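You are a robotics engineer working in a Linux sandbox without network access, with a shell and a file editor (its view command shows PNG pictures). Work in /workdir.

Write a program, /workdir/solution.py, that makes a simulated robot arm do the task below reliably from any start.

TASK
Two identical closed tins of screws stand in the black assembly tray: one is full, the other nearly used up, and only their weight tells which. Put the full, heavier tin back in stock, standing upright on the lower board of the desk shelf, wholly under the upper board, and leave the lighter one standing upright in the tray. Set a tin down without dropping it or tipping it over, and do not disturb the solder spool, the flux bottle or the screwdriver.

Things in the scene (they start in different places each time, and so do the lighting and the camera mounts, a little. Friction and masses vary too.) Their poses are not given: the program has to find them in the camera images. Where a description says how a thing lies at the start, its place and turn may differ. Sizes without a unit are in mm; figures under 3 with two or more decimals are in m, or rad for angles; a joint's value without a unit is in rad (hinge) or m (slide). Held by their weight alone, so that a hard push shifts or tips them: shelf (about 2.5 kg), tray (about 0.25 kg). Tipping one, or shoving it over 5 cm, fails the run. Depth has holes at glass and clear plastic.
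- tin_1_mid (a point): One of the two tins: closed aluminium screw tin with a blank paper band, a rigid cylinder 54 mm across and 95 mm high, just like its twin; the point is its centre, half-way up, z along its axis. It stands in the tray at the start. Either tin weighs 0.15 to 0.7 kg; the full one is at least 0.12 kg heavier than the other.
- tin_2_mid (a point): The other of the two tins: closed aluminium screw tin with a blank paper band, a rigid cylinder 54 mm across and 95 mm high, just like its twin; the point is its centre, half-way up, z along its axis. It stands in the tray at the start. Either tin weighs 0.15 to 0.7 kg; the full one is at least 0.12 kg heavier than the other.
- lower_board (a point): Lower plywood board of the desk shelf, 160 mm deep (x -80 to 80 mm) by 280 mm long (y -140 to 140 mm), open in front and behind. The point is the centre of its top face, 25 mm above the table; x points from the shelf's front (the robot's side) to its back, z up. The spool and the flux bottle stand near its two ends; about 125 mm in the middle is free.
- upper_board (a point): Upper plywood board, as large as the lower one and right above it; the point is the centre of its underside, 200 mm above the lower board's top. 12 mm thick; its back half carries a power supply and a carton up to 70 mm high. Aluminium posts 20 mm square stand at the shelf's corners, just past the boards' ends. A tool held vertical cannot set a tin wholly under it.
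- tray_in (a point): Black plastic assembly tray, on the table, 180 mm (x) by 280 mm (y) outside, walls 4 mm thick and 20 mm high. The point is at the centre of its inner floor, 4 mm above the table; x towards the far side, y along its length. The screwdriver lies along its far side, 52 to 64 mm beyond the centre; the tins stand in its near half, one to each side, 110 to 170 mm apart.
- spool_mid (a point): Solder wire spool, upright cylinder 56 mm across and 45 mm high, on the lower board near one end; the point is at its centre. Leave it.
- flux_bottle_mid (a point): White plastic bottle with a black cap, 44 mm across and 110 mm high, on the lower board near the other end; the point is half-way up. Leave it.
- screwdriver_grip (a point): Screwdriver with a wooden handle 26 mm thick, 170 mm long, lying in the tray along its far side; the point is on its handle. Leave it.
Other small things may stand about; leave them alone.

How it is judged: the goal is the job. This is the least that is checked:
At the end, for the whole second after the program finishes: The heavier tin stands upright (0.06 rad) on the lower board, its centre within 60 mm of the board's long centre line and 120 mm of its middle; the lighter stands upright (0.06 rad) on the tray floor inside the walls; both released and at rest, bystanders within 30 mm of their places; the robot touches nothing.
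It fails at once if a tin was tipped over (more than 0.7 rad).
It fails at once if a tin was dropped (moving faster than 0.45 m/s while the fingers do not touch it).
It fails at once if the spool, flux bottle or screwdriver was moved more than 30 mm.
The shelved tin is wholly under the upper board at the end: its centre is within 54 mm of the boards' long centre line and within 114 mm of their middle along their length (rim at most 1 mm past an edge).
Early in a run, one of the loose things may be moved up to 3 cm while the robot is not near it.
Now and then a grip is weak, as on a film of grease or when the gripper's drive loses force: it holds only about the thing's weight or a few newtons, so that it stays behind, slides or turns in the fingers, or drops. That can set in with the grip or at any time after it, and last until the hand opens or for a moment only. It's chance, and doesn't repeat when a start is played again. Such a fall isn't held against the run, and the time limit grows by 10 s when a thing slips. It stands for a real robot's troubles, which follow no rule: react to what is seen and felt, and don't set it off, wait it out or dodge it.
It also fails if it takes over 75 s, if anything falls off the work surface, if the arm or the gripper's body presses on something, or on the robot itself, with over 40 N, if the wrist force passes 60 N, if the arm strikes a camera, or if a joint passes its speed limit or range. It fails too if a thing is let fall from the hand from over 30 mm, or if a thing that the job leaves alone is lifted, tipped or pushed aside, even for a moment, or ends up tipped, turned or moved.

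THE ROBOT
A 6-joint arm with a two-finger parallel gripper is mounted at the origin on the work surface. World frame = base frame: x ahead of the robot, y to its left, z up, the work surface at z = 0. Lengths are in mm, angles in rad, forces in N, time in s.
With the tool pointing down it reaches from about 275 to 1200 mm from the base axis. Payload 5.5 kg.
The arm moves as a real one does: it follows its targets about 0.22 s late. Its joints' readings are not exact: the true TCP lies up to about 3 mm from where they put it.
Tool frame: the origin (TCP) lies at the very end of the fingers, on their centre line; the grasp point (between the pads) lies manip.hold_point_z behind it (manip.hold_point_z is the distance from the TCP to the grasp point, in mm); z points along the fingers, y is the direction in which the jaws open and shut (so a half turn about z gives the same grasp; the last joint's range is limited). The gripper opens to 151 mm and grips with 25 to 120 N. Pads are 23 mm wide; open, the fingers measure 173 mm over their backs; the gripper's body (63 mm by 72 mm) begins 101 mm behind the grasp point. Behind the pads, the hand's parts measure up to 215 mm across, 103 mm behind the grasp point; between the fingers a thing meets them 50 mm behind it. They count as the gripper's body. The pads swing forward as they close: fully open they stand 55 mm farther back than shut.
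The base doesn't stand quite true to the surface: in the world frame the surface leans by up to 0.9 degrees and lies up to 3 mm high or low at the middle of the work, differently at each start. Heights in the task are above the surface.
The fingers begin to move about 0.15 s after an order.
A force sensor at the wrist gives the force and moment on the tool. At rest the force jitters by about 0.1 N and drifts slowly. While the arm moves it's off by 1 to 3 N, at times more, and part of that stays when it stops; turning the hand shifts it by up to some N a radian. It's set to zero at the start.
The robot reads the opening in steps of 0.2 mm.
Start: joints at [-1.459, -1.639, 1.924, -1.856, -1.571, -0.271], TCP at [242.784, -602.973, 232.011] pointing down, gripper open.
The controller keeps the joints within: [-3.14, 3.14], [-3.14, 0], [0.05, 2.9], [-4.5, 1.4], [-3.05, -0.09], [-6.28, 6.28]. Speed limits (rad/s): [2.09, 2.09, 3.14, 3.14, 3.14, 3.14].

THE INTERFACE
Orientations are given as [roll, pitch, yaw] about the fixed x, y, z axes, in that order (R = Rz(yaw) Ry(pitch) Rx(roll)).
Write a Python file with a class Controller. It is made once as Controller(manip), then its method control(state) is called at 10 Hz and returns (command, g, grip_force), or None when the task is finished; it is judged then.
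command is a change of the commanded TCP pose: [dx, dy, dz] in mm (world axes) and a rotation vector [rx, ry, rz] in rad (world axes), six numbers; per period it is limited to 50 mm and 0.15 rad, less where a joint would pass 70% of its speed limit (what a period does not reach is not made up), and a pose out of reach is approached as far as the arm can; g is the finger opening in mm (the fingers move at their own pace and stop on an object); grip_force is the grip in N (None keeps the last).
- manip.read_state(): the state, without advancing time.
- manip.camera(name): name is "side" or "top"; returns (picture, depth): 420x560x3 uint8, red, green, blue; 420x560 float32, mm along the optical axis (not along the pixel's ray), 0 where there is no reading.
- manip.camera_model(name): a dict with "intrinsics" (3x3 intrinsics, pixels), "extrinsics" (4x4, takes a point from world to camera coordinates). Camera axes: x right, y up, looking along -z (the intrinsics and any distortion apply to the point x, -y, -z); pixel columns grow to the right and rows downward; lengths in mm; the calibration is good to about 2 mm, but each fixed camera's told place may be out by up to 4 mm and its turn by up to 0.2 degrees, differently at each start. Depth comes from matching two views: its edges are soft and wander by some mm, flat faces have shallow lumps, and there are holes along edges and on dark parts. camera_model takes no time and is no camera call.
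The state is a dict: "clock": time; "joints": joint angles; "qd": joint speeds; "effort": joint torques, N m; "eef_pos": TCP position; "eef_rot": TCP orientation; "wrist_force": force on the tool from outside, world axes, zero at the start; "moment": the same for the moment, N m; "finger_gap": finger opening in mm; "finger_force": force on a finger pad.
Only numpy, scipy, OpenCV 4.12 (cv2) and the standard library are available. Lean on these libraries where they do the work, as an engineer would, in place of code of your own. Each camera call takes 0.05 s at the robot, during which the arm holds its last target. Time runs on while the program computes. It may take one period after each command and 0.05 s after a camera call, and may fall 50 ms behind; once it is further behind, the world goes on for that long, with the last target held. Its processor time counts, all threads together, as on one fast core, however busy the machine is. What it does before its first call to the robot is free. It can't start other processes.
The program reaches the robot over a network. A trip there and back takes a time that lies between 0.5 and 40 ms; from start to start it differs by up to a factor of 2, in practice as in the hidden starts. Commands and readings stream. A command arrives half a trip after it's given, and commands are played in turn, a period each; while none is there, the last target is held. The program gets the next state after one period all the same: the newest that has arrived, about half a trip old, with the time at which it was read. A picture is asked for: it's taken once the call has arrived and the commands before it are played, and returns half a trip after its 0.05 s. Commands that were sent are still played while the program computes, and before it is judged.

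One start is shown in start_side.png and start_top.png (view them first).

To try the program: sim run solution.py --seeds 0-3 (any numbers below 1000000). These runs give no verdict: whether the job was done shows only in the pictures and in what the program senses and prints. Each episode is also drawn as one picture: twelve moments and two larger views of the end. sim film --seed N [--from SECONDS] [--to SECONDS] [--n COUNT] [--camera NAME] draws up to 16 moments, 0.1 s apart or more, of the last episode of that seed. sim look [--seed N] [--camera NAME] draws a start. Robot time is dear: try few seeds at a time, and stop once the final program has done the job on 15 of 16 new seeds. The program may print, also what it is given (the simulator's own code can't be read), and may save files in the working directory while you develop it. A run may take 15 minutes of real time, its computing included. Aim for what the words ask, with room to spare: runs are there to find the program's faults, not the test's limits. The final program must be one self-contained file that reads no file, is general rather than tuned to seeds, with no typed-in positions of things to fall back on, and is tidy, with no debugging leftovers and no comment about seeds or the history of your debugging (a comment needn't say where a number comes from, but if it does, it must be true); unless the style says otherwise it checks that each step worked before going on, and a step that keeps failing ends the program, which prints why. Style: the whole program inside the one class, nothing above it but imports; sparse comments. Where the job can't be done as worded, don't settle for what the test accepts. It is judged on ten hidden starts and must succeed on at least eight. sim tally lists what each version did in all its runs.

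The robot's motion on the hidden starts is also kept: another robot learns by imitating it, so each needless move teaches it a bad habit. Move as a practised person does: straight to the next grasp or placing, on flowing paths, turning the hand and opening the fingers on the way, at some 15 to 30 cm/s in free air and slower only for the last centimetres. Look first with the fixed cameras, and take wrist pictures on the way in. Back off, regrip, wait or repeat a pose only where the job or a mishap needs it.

View /workdir/start_side.png

View /workdir/start_top.png

```bash
cd /workdir; ls -la; sim --help; sim run --help; sim look --help; sim film --help; nproc; python3 -c "import numpy, scipy, cv2; print(numpy.__version__, scipy.__version__, cv2.__version__)"
```

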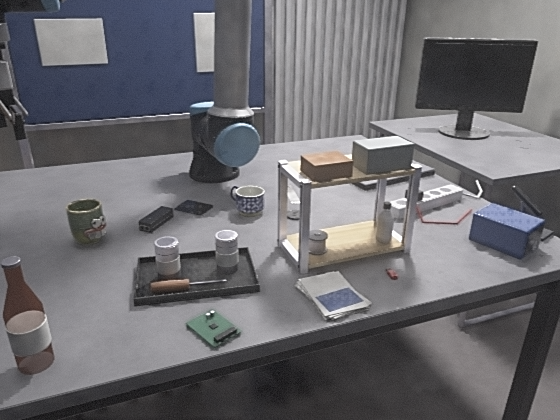

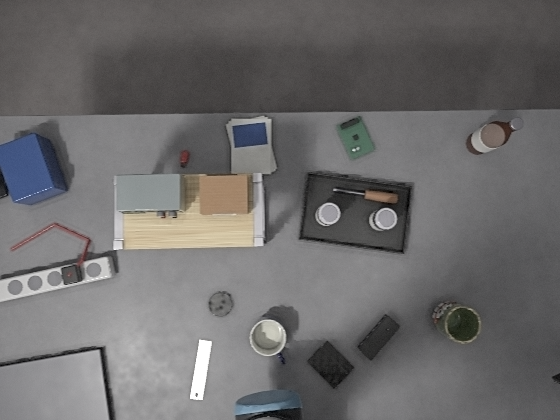

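```text
total 628
drwxr-xr-x  3 agent agent   4096 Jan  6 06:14 .
drwxr-xr-x 23 root  root    4096 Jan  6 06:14 ..
drwxr-xr-x  2 agent agent   4096 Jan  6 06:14 pics
-rw-r--r--  1 agent agent 340882 Jan  1  1970 start_side.png
-rw-r--r--  1 agent agent 286596 Jan  1  1970 start_top.png
usage: sim [-h] {run,look,film,tally} ...

positional arguments:
  {run,look,film,tally}

options:
  -h, --help            show this help message and exit
usage: sim run [-h] [--seeds SEEDS] [--film] program

positional arguments:
  program

options:
  -h, --help     show this help message and exit
  --seeds SEEDS
  --film
usage: sim look [-h] [--seed SEED] [--camera CAMERA]

options:
  -h, --help       show this help message and exit
  --seed SEED
  --camera CAMERA
usage: sim film [-h] [--seed SEED] [--from START] [--to STOP] [--n N]
                [--camera CAMERA]

options:
  -h, --help       show this help message and exit
  --seed SEED
  --from START
  --to STOP
  --n N
  --camera CAMERA
4
2.3.5 1.16.1 4.12.0
```

```bash
cd /workdir; mkdir -p data; cat > grab.py <<'E'
import numpy as np, pickle, time, os
class Controller:
    def __init__(s, manip):
        s.m=manip
        print([a for a in dir(manip) if not a.startswith('_')], manip.hold_point_z)
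    def control(s, st):
        d={'st':st}
        for n in ('side','top'):
            d[n]=[s.m.camera(n) for _ in range(3)]
            d[n+'_m']=s.m.camera_model(n)
        k=len(os.listdir('/workdir/data'))
        pickle.dump(d,open('/workdir/data/g%d_%d.pkl'%(k,os.getpid()),'wb'))
        print(st, d['side_m'], d['top_m'])
        return None
E
time sim run grab.py --seeds 0-0; ls data pics
```

```text
seed 0: ran (1.61 s)
  peaks (forces smoothed over 0.04 s; joint_speed as a share of its limit): {'wrist_N': 0.03, 'joint_speed': 0.0}
  printed:
    ['Unreachable', 'camera', 'camera_model', 'hold_point_z', 'read_state'] 18.0
    {'clock': 0.0, 'joints': array([-1.4590072 , -1.6387038 ,  1.92421371, -1.85629728, -1.57080089,
           -0.27101858]), 'qd': array([ 6.45932549e-04, -5.66776897e-05, -1.24367779e-03, -4.41909830e-04,
           -1.45096655e-03, -6.14622742e-05]), 'effort': array([-2.93000067e-01, -3.92935551e+01, -4.73528677e+01, -4.56999812e+00,
           -1.41396280e-02,  2.76189960e-03]), 'eef_pos': array([ 242.77832899, -602.96616239,  232.00376424]), 'eef_rot': array([ 3.14159066e+00,  9.85985537e-06, -1.18798862e+00]), 'wrist_force': array([0., 0., 0.]), 'moment': array([-6.73817462e-05, -9.48082696e-04,  5.73505083e-04]), 'finger_force': 0.0, 'finger_gap': 150.72} {'intrinsics': array([[472.09032041,   0.        , 278.18866199],
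           [  0.        , 472.09032041, 202.46057836],
           [  0.        ,   0.        ,   1.        ]]), 'extrinsics': array([[ 3.48228821e-01,  9.37154415e-01,  2.18698733e-02,
            -2.19158302e+02],
           [-3.80562206e-01,  1.20011682e-01,  9.16934896e-01,
             1.14197036e+02],
           [ 8.56684946e-01, -3.27626005e-01,  3.98437078e-01,
            -1.77741760e+03],
           [ 0.00000000e+00,  0.00000000e+00,  0.00000000e+00,
             1.00000000e+00]])} {'intrinsics': array([[484.16706696,   0.        , 282.94031132],
           [  0.        , 484.16706696, 210.47806281],
           [  0.        ,   0.        ,   1.        ]]), 'extrinsics': array([[-5.93595915e-03, -9.99964492e-01, -5.98153324e-03,
            -1.41685689e+01],
           [ 9.98079841e-01, -6.29336669e-03,  6.16199971e-02,
            -6.76209693e+02],
           [-6.16554531e-02, -5.60427396e-03,  9.98081759e-01,
            -1.25126342e+03],
           [ 0.00000000e+00,  0.00000000e+00,  0.00000000e+00,
             1.00000000e+00]])}
1 run
data:
g0_899.pkl

pics:

real	0m18.785s
user	0m0.099s
sys	0m0.019s
```

```bash
cd /workdir; time sim run grab.py --seeds 1-11 | grep -E "^seed"; ls -t data pics; cat > viz.py <<'E'
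import pickle,glob,cv2,numpy as np
fs=sorted(glob.glob('data/g*.pkl'),key=lambda f:int(f.split('/g')[1].split('_')[0]))
for n in('top','side'):
    ims=[pickle.load(open(f,'rb'))[n][0][0][:,:,::-1] for f in fs]
    cv2.imwrite(f'v_{n}.png',np.vstack([np.hstack(ims[i:i+3]) for i in range(0,12,3)]))
E
python3 viz.py
```

View /workdir/v_top.png

View /workdir/v_side.png

```text
seed 1: ran (1.61 s)
seed 2: ran (1.61 s)
seed 3: ran (1.62 s)
seed 4: ran (1.62 s)
seed 5: ran (1.62 s)
seed 6: ran (1.62 s)
seed 7: ran (1.62 s)
seed 8: ran (1.61 s)
seed 9: ran (1.61 s)
seed 10: ran (1.62 s)
seed 11: ran (1.61 s)
data:
g11_3287.pkl
g10_3284.pkl
g9_3281.pkl
g8_2242.pkl
g7_2233.pkl
g6_2238.pkl
g5_2236.pkl
g4_1189.pkl
g3_1181.pkl
g2_1188.pkl
g1_1183.pkl
g0_899.pkl

pics:

real	1m12.634s
user	0m0.094s
sys	0m0.041s
```

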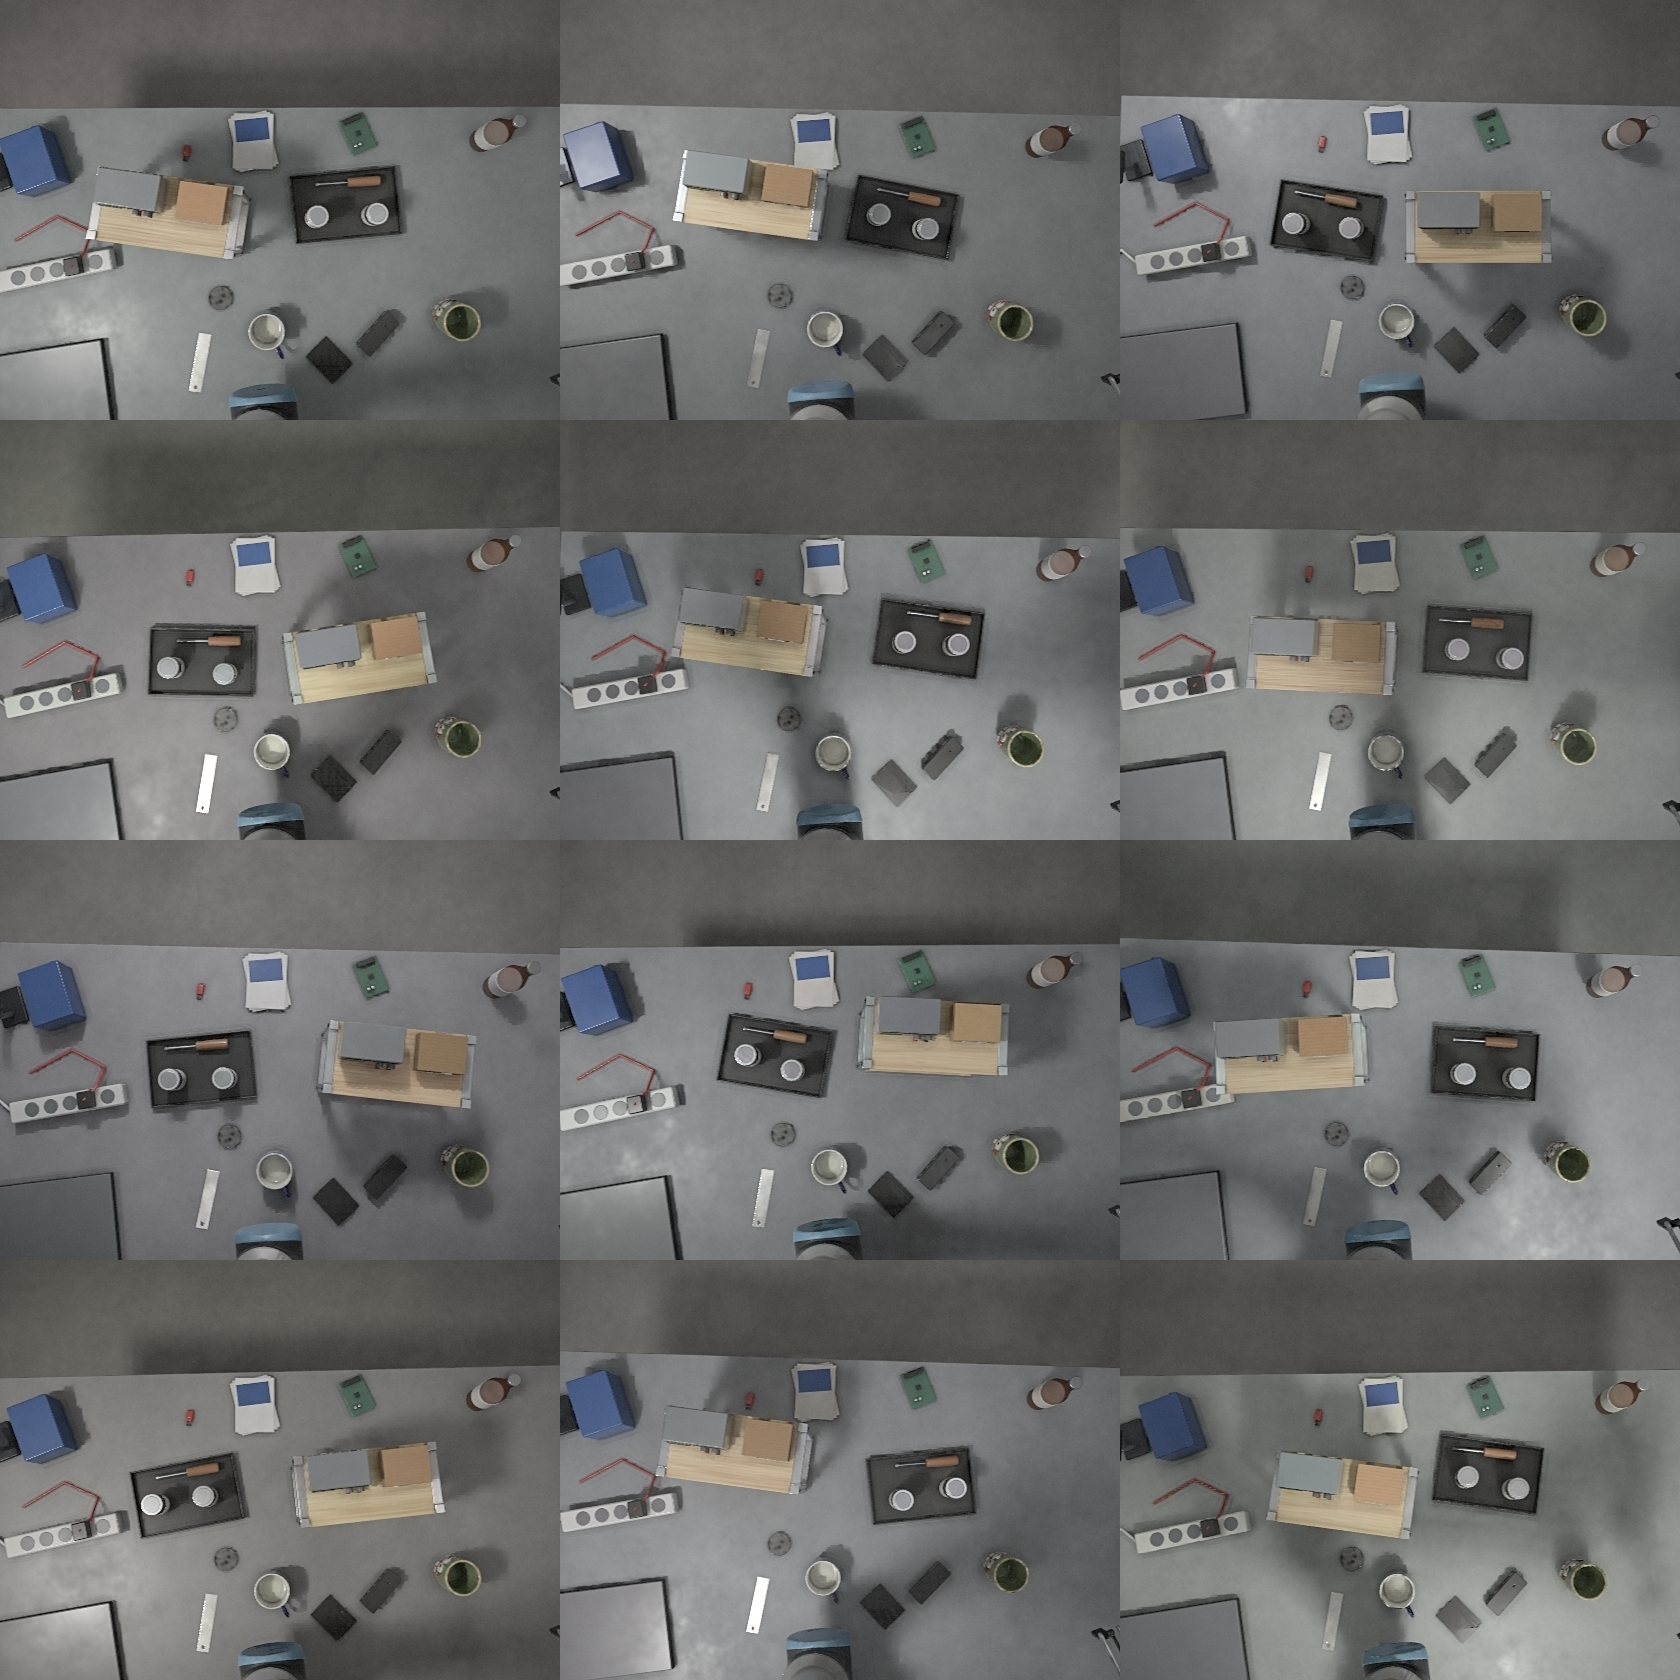

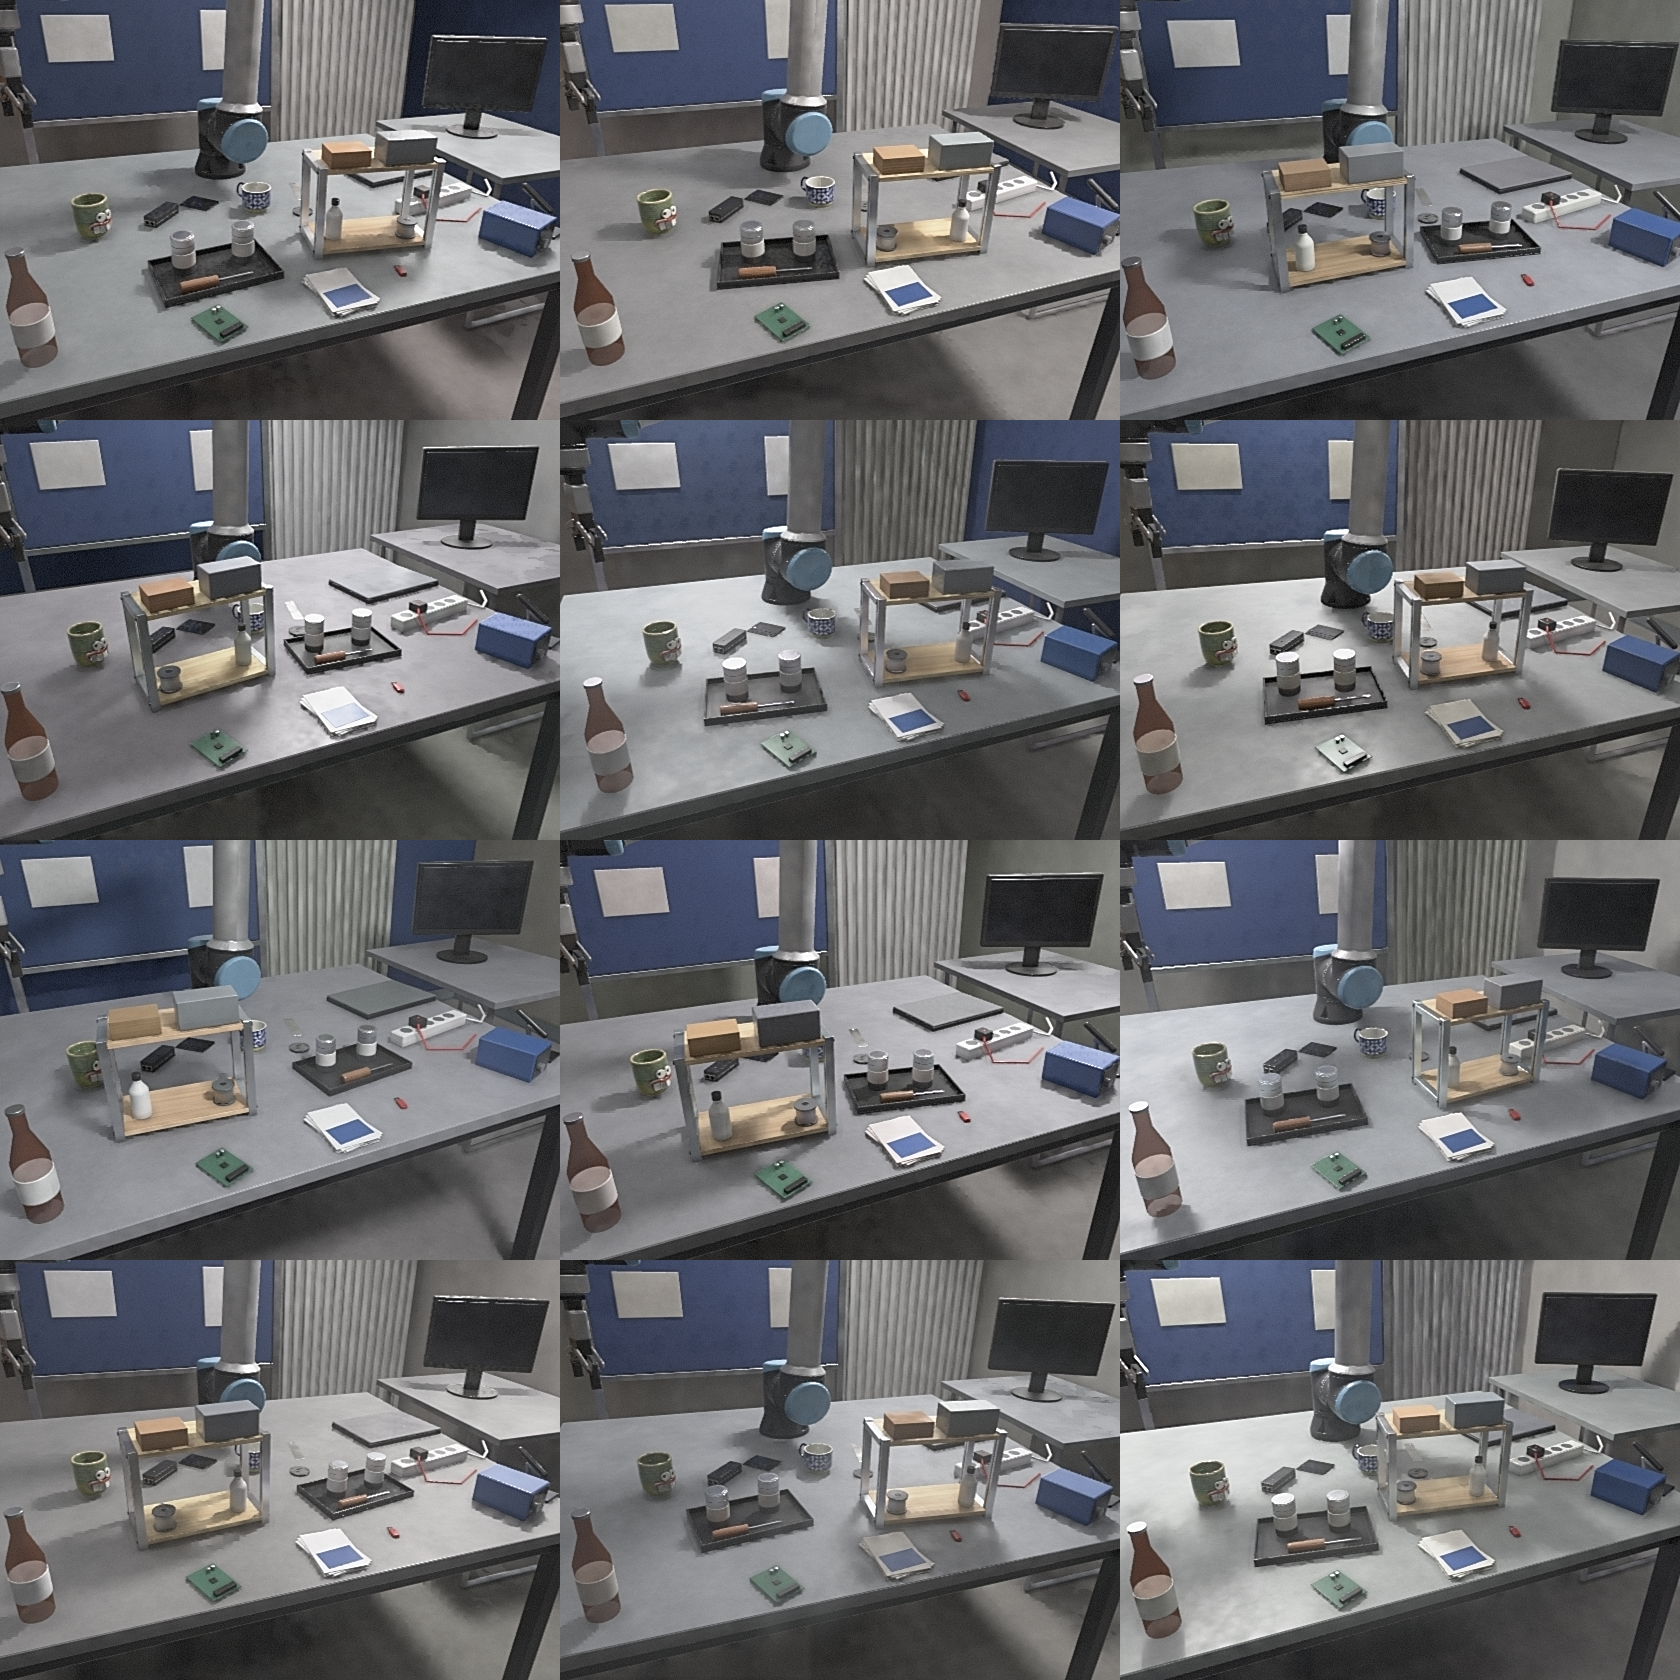

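```bash
cd /workdir; cat > lib.py <<'E'
import pickle,glob,cv2,numpy as np
fs=sorted(glob.glob('data/g*.pkl'),key=lambda f:int(f.split('/g')[1].split('_')[0]))
def load(i): return pickle.load(open(fs[i],'rb'))
def cloud(dep,m):
    K=m['intrinsics'];E=np.linalg.inv(m['extrinsics'])
    v,u=np.mgrid[:420,:560]
    p=np.stack([(u-K[0,2])/K[0,0]*dep,-(v-K[1,2])/K[1,1]*dep,-dep],-1)
    return p@E[:3,:3].T+E[:3,3]
E
cat > v2.py <<'E'
from lib import *
rows=[]
for i in (0,3):
    d=load(i);r=[]
    for n in('top','side'):
        im,dep=d[n][0];P=cloud(dep,d[n+'_m'])
        print(n,np.linalg.inv(d[n+'_m']['extrinsics'])[:3,3], d[n+'_m'].keys())
        dd=d[n][1][1];ok=(dd>0)&(dep>0)&(dep<1500);print('frame noise',np.median(abs(dd-dep)[ok]))
        c=cv2.applyColorMap(np.clip((P[...,2]+20)/340*255,0,255).astype(np.uint8),cv2.COLORMAP_TURBO);c[dep==0]=0
        r.append(cv2.resize(c[80:380,50:500],None,fx=2,fy=2,interpolation=cv2.INTER_NEAREST))
    rows.append(np.hstack(r))
cv2.imwrite('v.png',np.vstack(rows))
E
python3 v2.py; python3 -c "import matplotlib; print(matplotlib.__version__)"
```

View /workdir/v.png

```text
top [ 597.6799457   -25.43612433 1290.44648107] dict_keys(['intrinsics', 'extrinsics'])
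frame noise 2.6362305
side [1642.46321067 -390.64803437  608.27079086] dict_keys(['intrinsics', 'extrinsics'])
frame noise 2.6450195
top [ 598.60211834   -3.76606578 1311.26298945] dict_keys(['intrinsics', 'extrinsics'])
frame noise 2.7080078
side [1649.48572893 -370.50960533  611.15053568] dict_keys(['intrinsics', 'extrinsics'])
frame noise 2.6524658
Traceback (most recent call last):
  File "<string>", line 1, in <module>
    import matplotlib; print(matplotlib.__version__)
    ^^^^^^^^^^^^^^^^^
ModuleNotFoundError: No module named 'matplotlib'
```

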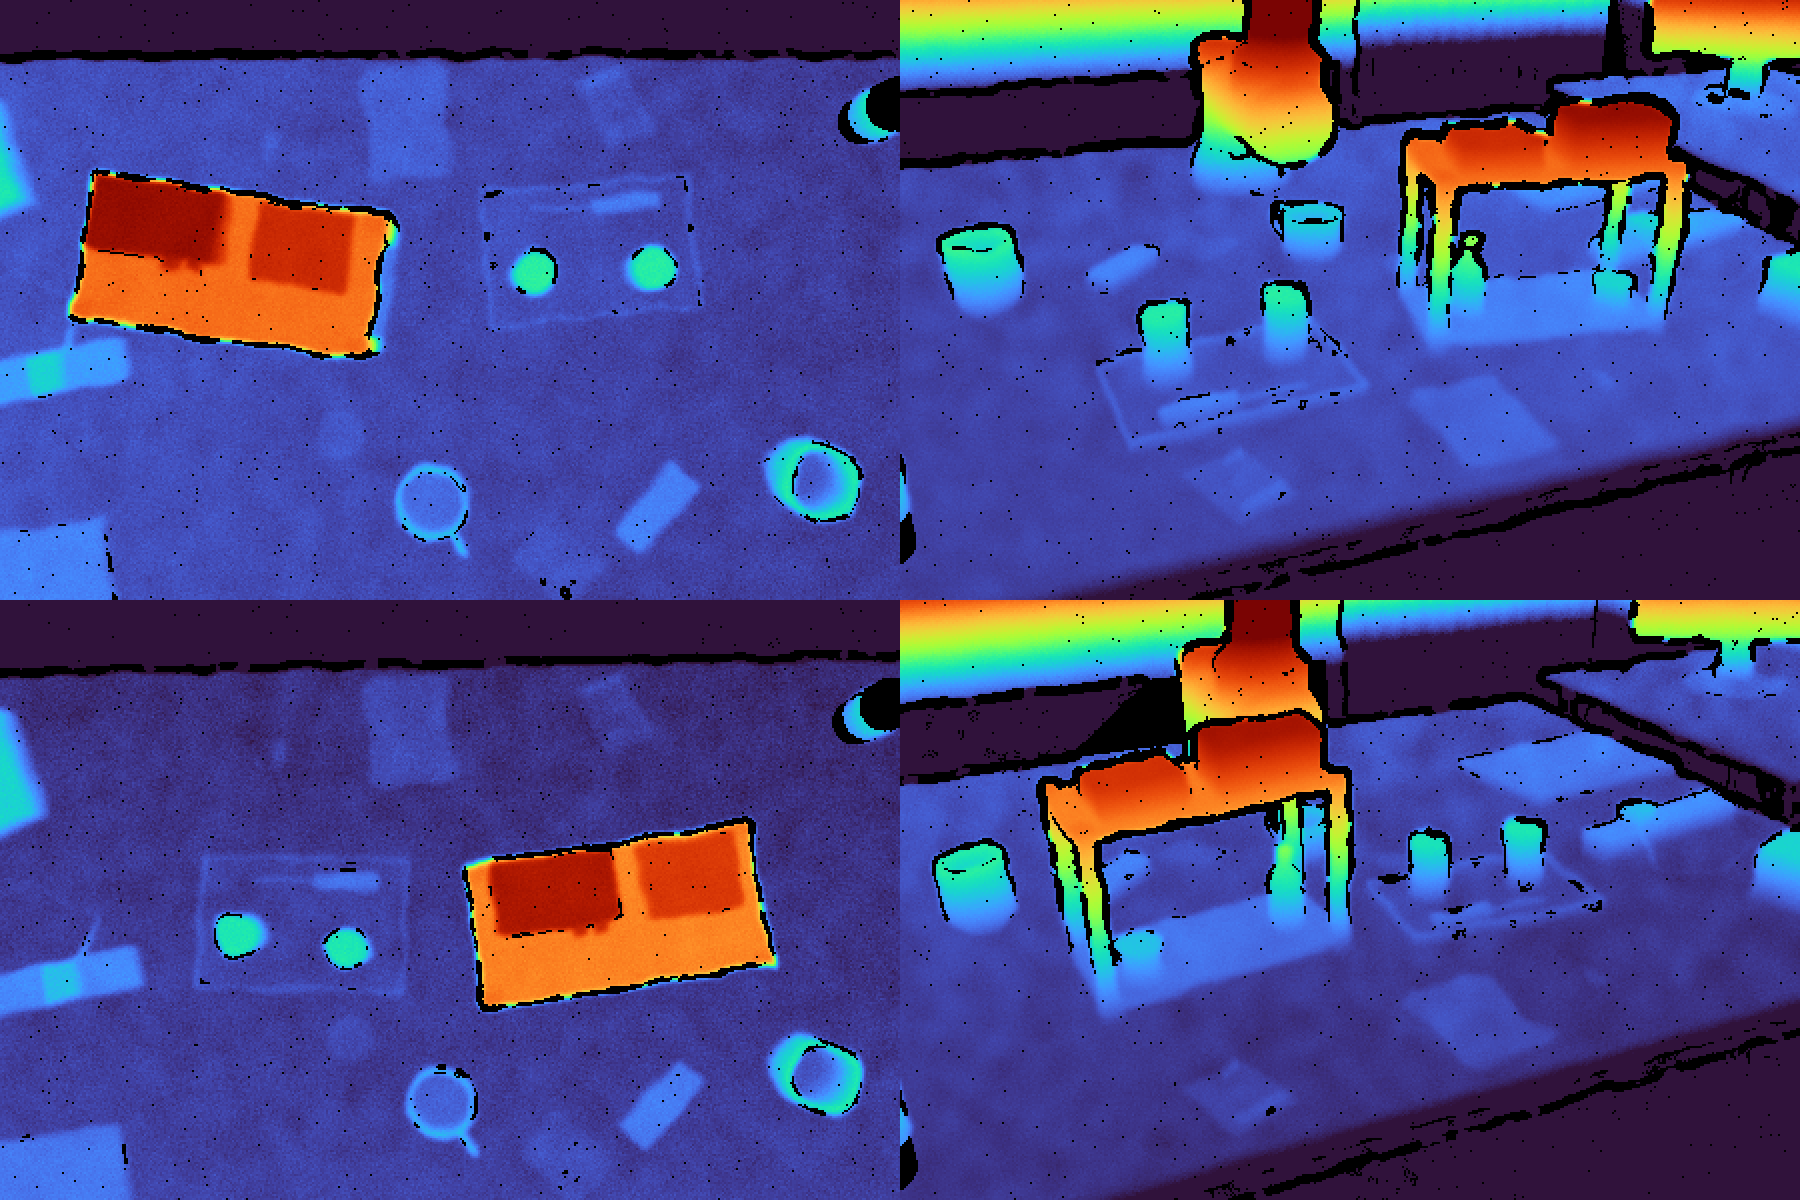

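```bash
cd /workdir; cat >> lib.py <<'E'
def dh(q,d,a):
    al=[np.pi/2,0,0,np.pi/2,-np.pi/2,0];T=np.eye(4);out=[]
    for i in range(6):
        c,s,ca,sa=np.cos(q[i]),np.sin(q[i]),np.cos(al[i]),np.sin(al[i])
        T=T@np.array([[c,-s*ca,s*sa,a[i]*c],[s,c*ca,-c*sa,a[i]*s],[0,sa,ca,d[i]],[0,0,0,1]]);out.append(T)
    return out
E
cat > k.py <<'E'
from lib import *
np.set_printoptions(precision=2,suppress=True)
st=load(0)['st'];q=st['joints'].copy();q[0]+=np.pi
for n,d,a in [('ur10e',[180.7,0,0,174.15,119.85,116.55],[0,-612.7,-571.55,0,0,0]),('ur10',[127.3,0,0,163.941,115.7,92.2],[0,-612,-572.3,0,0,0]),('ur5e',[162.5,0,0,133.3,99.7,99.6],[0,-425,-392.2,0,0,0])]:
    print(n,dh(q,d,a)[-1][:3],st['eef_pos'])
for i in range(12):
    d=load(i);P=cloud(np.median([x[1] for x in d['top']],0),d['top_m'])
    m=(P[...,2]>215)&(P[...,2]<330)&(P[...,0]>400)&(P[...,0]<1000)
    print(i,cv2.minAreaRect(P[m][:,:2].astype(np.float32)))
    m=((P[...,2]>55)&(P[...,2]<130)).astype(np.uint8)
    n,l,s,c=cv2.connectedComponentsWithStats(m)
    print([ (np.median(P[l==k],0).round().tolist(),int(s[k,4])) for k in range(1,n) if s[k,4]>100])
E
python3 k.py; sim look --seed 3 --camera foo; sim look --seed 3; ls pics
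```

```text
ur10e [[  -0.93   -0.37   -0.    242.97]
 [  -0.37    0.93    0.   -603.35]
 [   0.      0.     -1.    514.46]] [ 242.78 -602.97  232.  ]
ur10 [[  -0.93   -0.37   -0.    232.45]
 [  -0.37    0.93    0.   -601.12]
 [   0.      0.     -1.    484.5 ]] [ 242.78 -602.97  232.  ]
ur5e [[  -0.93   -0.37   -0.    182.35]
 [  -0.37    0.93    0.   -429.52]
 [   0.      0.     -1.    376.46]] [ 242.78 -602.97  232.  ]
0 ((698.9462890625, -72.98870849609375), (230.23606872558594, 994.6367797851562), 6.498941421508789)
[([802.0, 611.0, 95.0], 3033), ([847.0, -521.0, 74.0], 200), ([663.0, -247.0, 100.0], 404), ([657.0, -102.0, 102.0], 366), ([537.0, 508.0, 76.0], 383), ([401.0, -446.0, 84.0], 856), ([335.0, 28.0, 60.0], 131)]
1 ((720.7932739257812, -101.82907104492188), (211.32327270507812, 931.6810302734375), 5.389606952667236)
[([802.0, 612.0, 90.0], 2895), ([853.0, -525.0, 69.0], 163), ([667.0, -109.0, 96.0], 357), ([632.0, -231.0, 95.0], 362), ([538.0, 511.0, 71.0], 318), ([402.0, -446.0, 79.0], 678)]
2 ((655.93505859375, -295.40338134765625), (237.61380004882812, 635.2125854492188), 18.214366912841797)
[([797.0, 611.0, 86.0], 2737), ([845.0, -527.0, 71.0], 170), ([746.0, 734.0, 84.0], 145), ([611.0, 283.0, 95.0], 420), ([604.0, 144.0, 94.0], 382), ([534.0, 505.0, 67.0], 282), ([397.0, -456.0, 80.0], 728)]
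3 ((649.0521240234375, -297.95489501953125), (221.4168701171875, 619.1554565429688), 21.838787078857422)
[([842.0, -516.0, 70.0], 140), ([794.0, 621.0, 81.0], 2675), ([585.0, 284.0, 95.0], 384), ([565.0, 147.0, 94.0], 348), ([531.0, 518.0, 66.0], 296), ([394.0, -442.0, 83.0], 744)]
4 ((700.0726318359375, -87.15664672851562), (223.48446655273438, 973.6488037109375), 6.7188920974731445)
[([798.0, 614.0, 80.0], 2599), ([841.0, -524.0, 74.0], 164), ([649.0, -152.0, 98.0], 379), ([646.0, -283.0, 96.0], 407), ([533.0, 509.0, 67.0], 252), ([395.0, -448.0, 88.0], 819)]
5 ((673.571044921875, -124.08737182617188), (221.55870056152344, 934.5008544921875), 11.477856636047363)
[([796.0, 612.0, 85.0], 2780), ([846.0, -524.0, 74.0], 188), ([630.0, -154.0, 100.0], 344), ([609.0, -287.0, 101.0], 430), ([528.0, 505.0, 72.0], 323), ([395.0, -455.0, 88.0], 831), ([330.0, 14.0, 61.0], 149)]
6 ((662.85986328125, -338.82794189453125), (259.3307800292969, 531.6199340820312), 17.82171630859375)
[([795.0, 609.0, 92.0], 2839), ([841.0, -526.0, 72.0], 176), ([595.0, 150.0, 99.0], 376), ([587.0, 282.0, 102.0], 439), ([531.0, 507.0, 72.0], 346), ([397.0, -456.0, 79.0], 752)]
7 ((699.0130004882812, -312.30908203125), (227.85255432128906, 531.4492797851562), 10.399235725402832)
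[([842.0, -520.0, 73.0], 184), ([797.0, 609.0, 95.0], 2978), ([651.0, 224.0, 101.0], 373), ([612.0, 113.0, 102.0], 395), ([533.0, 507.0, 75.0], 398), ([397.0, -447.0, 80.0], 760), ([332.0, 14.0, 59.0], 112)]
8 ((701.564697265625, -86.44061279296875), (180.142822265625, 983.806884765625), 9.184048652648926)
[([800.0, 613.0, 84.0], 2868), ([848.0, -521.0, 77.0], 198), ([614.0, -175.0, 100.0], 399), ([606.0, -311.0, 99.0], 414), ([535.0, 508.0, 69.0], 302), ([399.0, -451.0, 86.0], 835), ([332.0, 7.0, 61.0], 129)]
9 ((672.1788940429688, -311.8089599609375), (225.32699584960938, 582.2324829101562), 18.951499938964844)
[([853.0, -523.0, 74.0], 165), ([804.0, 617.0, 74.0], 2590), ([618.0, 191.0, 92.0], 362), ([600.0, 320.0, 90.0], 414), ([538.0, 514.0, 62.0], 226), ([403.0, -444.0, 83.0], 771)]
10 ((716.3208618164062, -79.59774780273438), (215.16123962402344, 971.362548828125), 5.371767520904541)
[([801.0, 612.0, 86.0], 2777), ([845.0, -523.0, 72.0], 150), ([612.0, -306.0, 94.0], 374), ([578.0, -171.0, 96.0], 378), ([533.0, 511.0, 69.0], 284), ([400.0, -456.0, 82.0], 722)]
11 ((662.0174560546875, -130.041015625), (246.5778045654297, 911.8028564453125), 10.791706085205078)
[([842.0, -525.0, 70.0], 155), ([793.0, 615.0, 77.0], 2487), ([653.0, -155.0, 96.0], 367), ([623.0, -280.0, 95.0], 417), ([528.0, 509.0, 63.0], 223), ([391.0, -453.0, 83.0], 733)]
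picture: /workdir/pics/look_2.png
look_2.png
refused: cameras: side, top
```

```bash
cd /workdir; cat > p.py <<'E'
from lib import *
from scipy.optimize import least_squares
np.set_printoptions(precision=1,suppress=True)
def plane(P,ok):
    Q=P[::4,::4][ok[::4,::4]];Q=Q[(Q[:,0]>250)&(Q[:,0]<900)&(abs(Q[:,1])<550)]
    c=np.zeros(3);A=np.c_[Q[:,:2],np.ones(len(Q))]
    for t in(20,10,6,5):
        k=abs(Q[:,2]-A@c)<t;c=np.linalg.lstsq(A[k],Q[k,2],rcond=None)[0]
    return c
ims=[]
for i in range(12):
    d=load(i);Ps={}
    for n in('top','side'):
        dep=d[n][0][1];P=cloud(dep,d[n+'_m']);c=plane(P,dep>0)
        P[...,2]-=P[...,:2]@c[:2]+c[2];P[dep==0]=-999;Ps[n]=P
        print(i,n,'plane',c[:2]*1000,round(c@[650,0,1],1),end=' ')
    P=Ps['top'];h=P[...,2]
    m=((h>222)&(h<325)).astype(np.uint8)
    n,l,s,c=cv2.connectedComponentsWithStats(m);k=1+np.argmax(s[1:,4]*(c[1:,1]<330))
    (cx,cy),(w,hh),a=cv2.minAreaRect(P[l==k][:,:2].astype(np.float32))
    a=np.radians((a+45)%90-45)
    print('\n  shelf',np.array([cx,cy,min(w,hh),max(w,hh)]),round(a,3), np.median(h[(l==k)&(h<250)]))
    R=np.array([[np.cos(a),-np.sin(a)],[np.sin(a),np.cos(a)]])
    S=Ps['side'].reshape(-1,3);L=(S[:,:2]-[cx,cy])@R
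    img=np.zeros((400,600,3),np.uint8)
    for Q,col in((P.reshape(-1,3),None),(S,1)):
        L=(Q[:,:2]-[cx,cy])@R
        k=(abs(L[:,0])<130)&(abs(L[:,1])<195)&((Q[:,2]>40)&(Q[:,2]<200) if col else (Q[:,2]>222))
        for p,z in zip(L[k],Q[k,2]):
            cv2.circle(img,(int(300-1.5*p[1]),int(200-1.5*p[0])),1,((0,255,0) if z<75 else (0,200,255) if z<140 else (0,0,255)) if col else (90,60,60),-1)
    cv2.rectangle(img,(90,80),(510,320),(255,255,255));cv2.line(img,(300,0),(300,400),(255,255,255));cv2.line(img,(0,200),(600,200),(255,255,255));ims.append(img)
cv2.imwrite('v.png',np.vstack([np.hstack(ims[i:i+3]) for i in range(0,12,3)]))
E
python3 p.py
```

View /workdir/v.png

```text
0 top plane [0.8 9.3] 5.4 0 side plane [-3.8 10.7] 8.2 
  shelf [660.6 240.3 159.7 323.9] -0.161 236.52541463356022
1 top plane [ 4.7 10.2] -0.8 1 side plane [ 5.1 12.3] -5.6 
  shelf [697.7 192.5 161.3 324. ] -0.122 237.11037386935413
2 top plane [15.2  2.2] -0.8 2 side plane [11.8  1.3] -6.2 
  shelf [ 610.4 -160.9  159.5  321.2] 0.022 236.61443346889624
3 top plane [-13.    3.2] -3.2 3 side plane [-17.3  -1.1] -0.7 
  shelf [ 601.1 -172.9  158.9  324.1] 0.135 237.41757922492425
4 top plane [-9.2 -3.5] 0.1 4 side plane [-12.1   0.2] 0.9 
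  shelf [664.8 218.9 161.1 326.1] -0.131 236.75674994089974
5 top plane [-9.6 -1.3] 3.1 5 side plane [-9.6  1.6] -0.1 
  shelf [613.6 163.4 159.5 324.2] -0.037 236.55572987925075
6 top plane [ 8.4 11.6] 1.2 6 side plane [ 4.5 13. ] 1.4 
  shelf [ 633.5 -252.2  159.1  324.4] -0.082 237.0230166983472
7 top plane [-0.2 13.5] 3.4 7 side plane [-0.4 14.4] 0.5 
  shelf [ 682.2 -221.5  158.4  320.8] -0.074 235.75185515741114
8 top plane [-4.9 -1.2] 2.3 8 side plane [-5.6 -4.1] 1.4 
  shelf [649.2 234.  156.6 321.9] 0.084 236.90710004354312
9 top plane [-9.2 -4.7] -4.3 9 side plane [-12.3  -1.3] -0.7 
  shelf [ 634.8 -199.9  157.8  325.2] 0.085 238.09283696279817
10 top plane [-10.3   7.8] -0.5 10 side plane [-14.    8.2] 5.3 
  shelf [687.1 229.5 159.2 326.6] -0.113 236.76022234192192
11 top plane [ 3.9 -5.6] -3.2 11 side plane [ 3.6 -3.2] 1.9 
  shelf [608.9 143.4 158.5 326.2] -0.146 237.14872906806912
```

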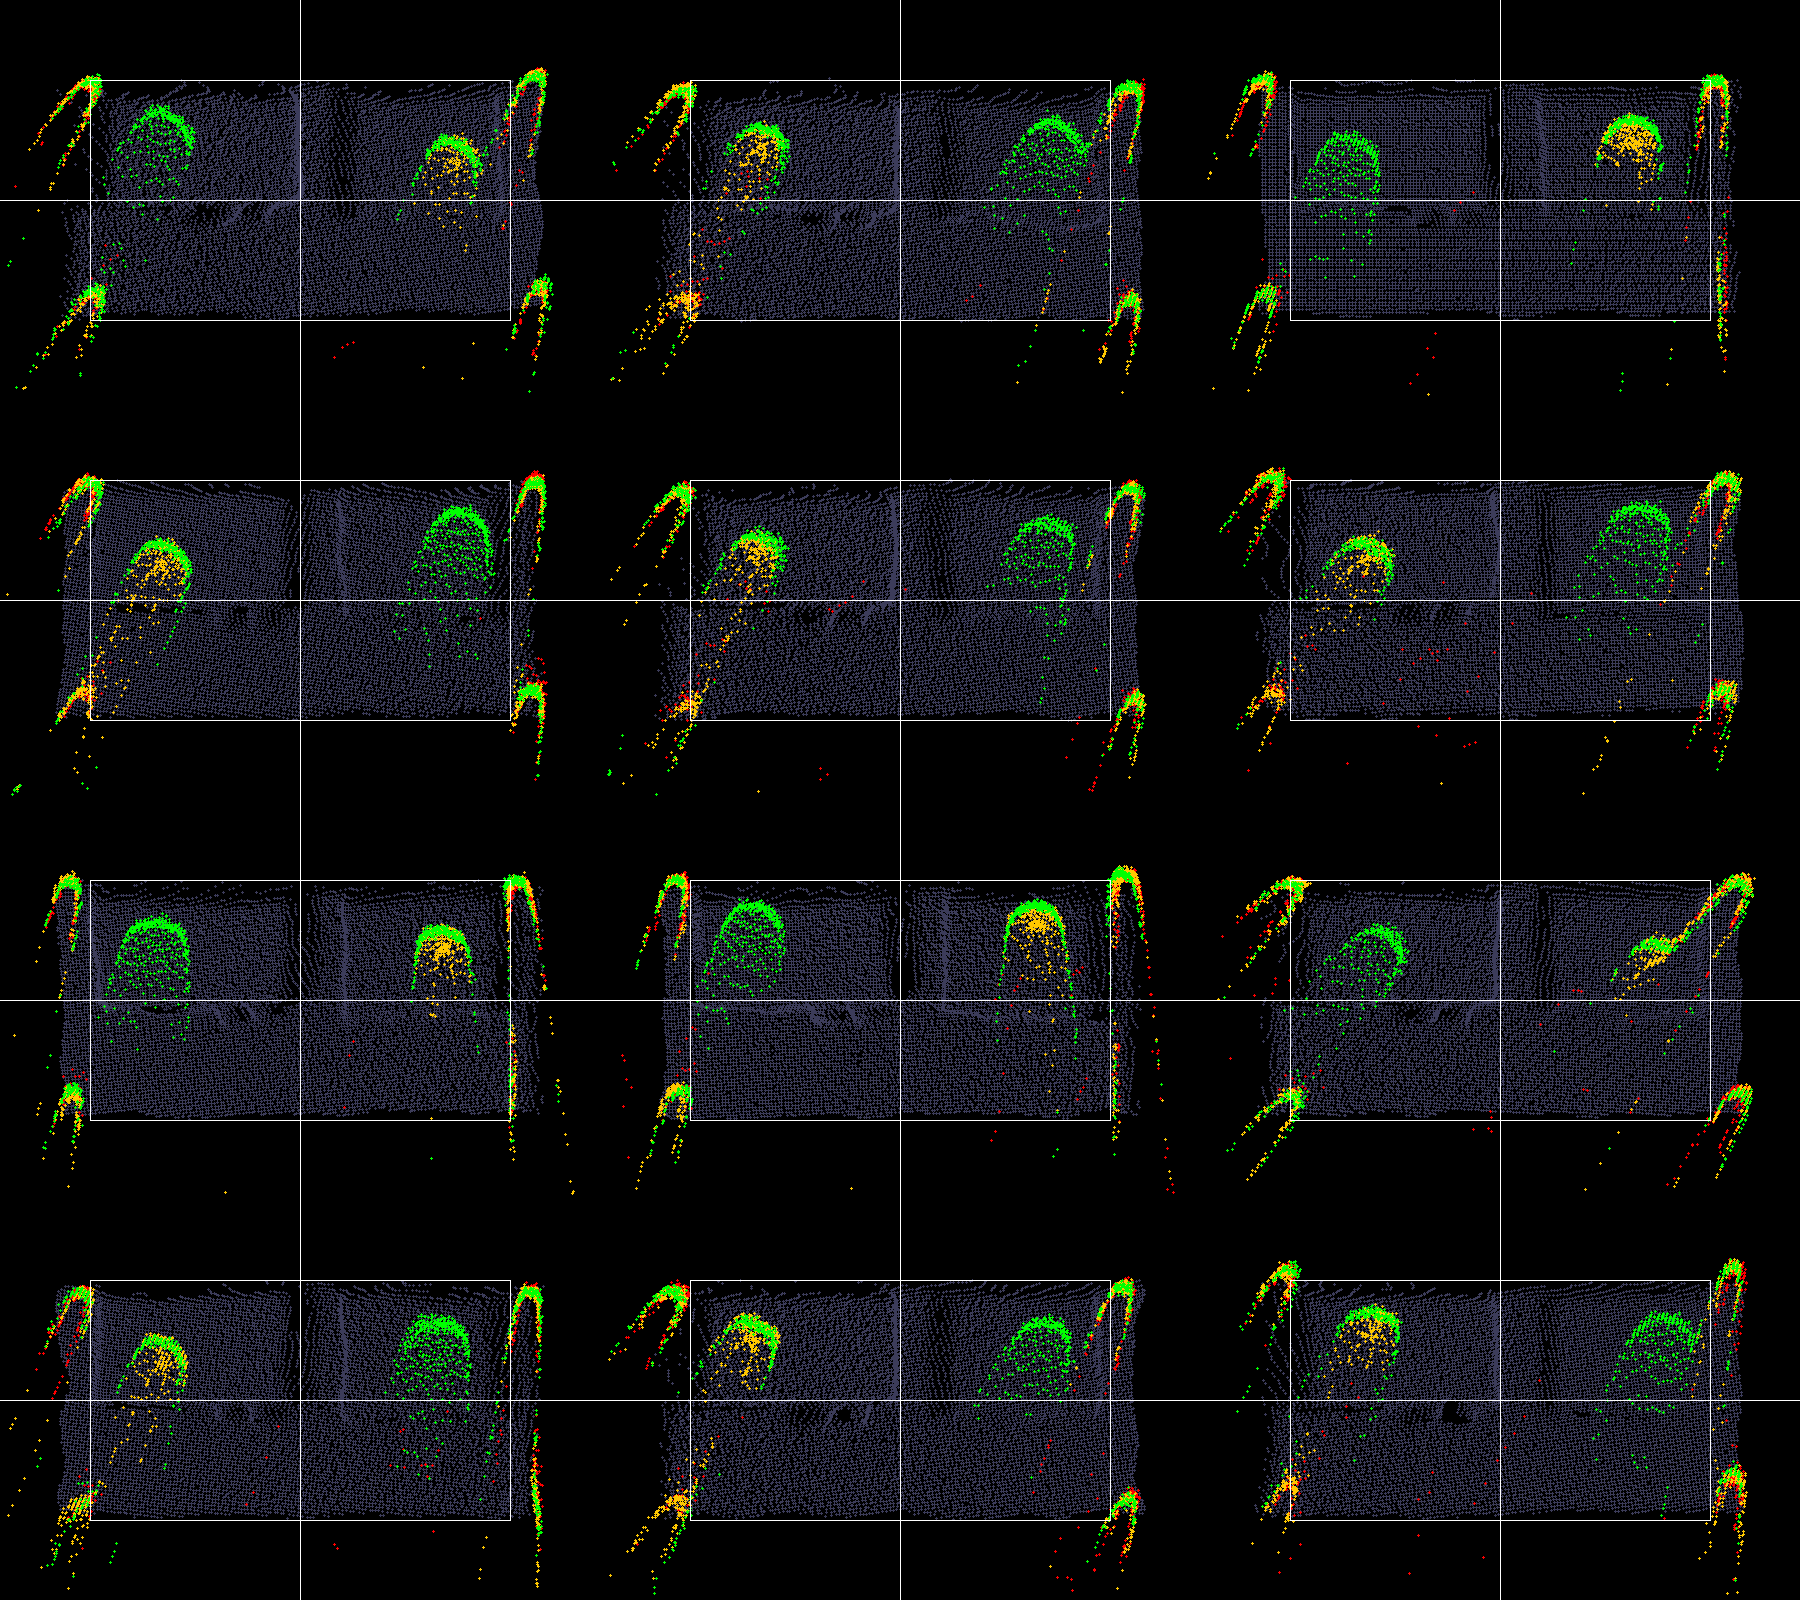

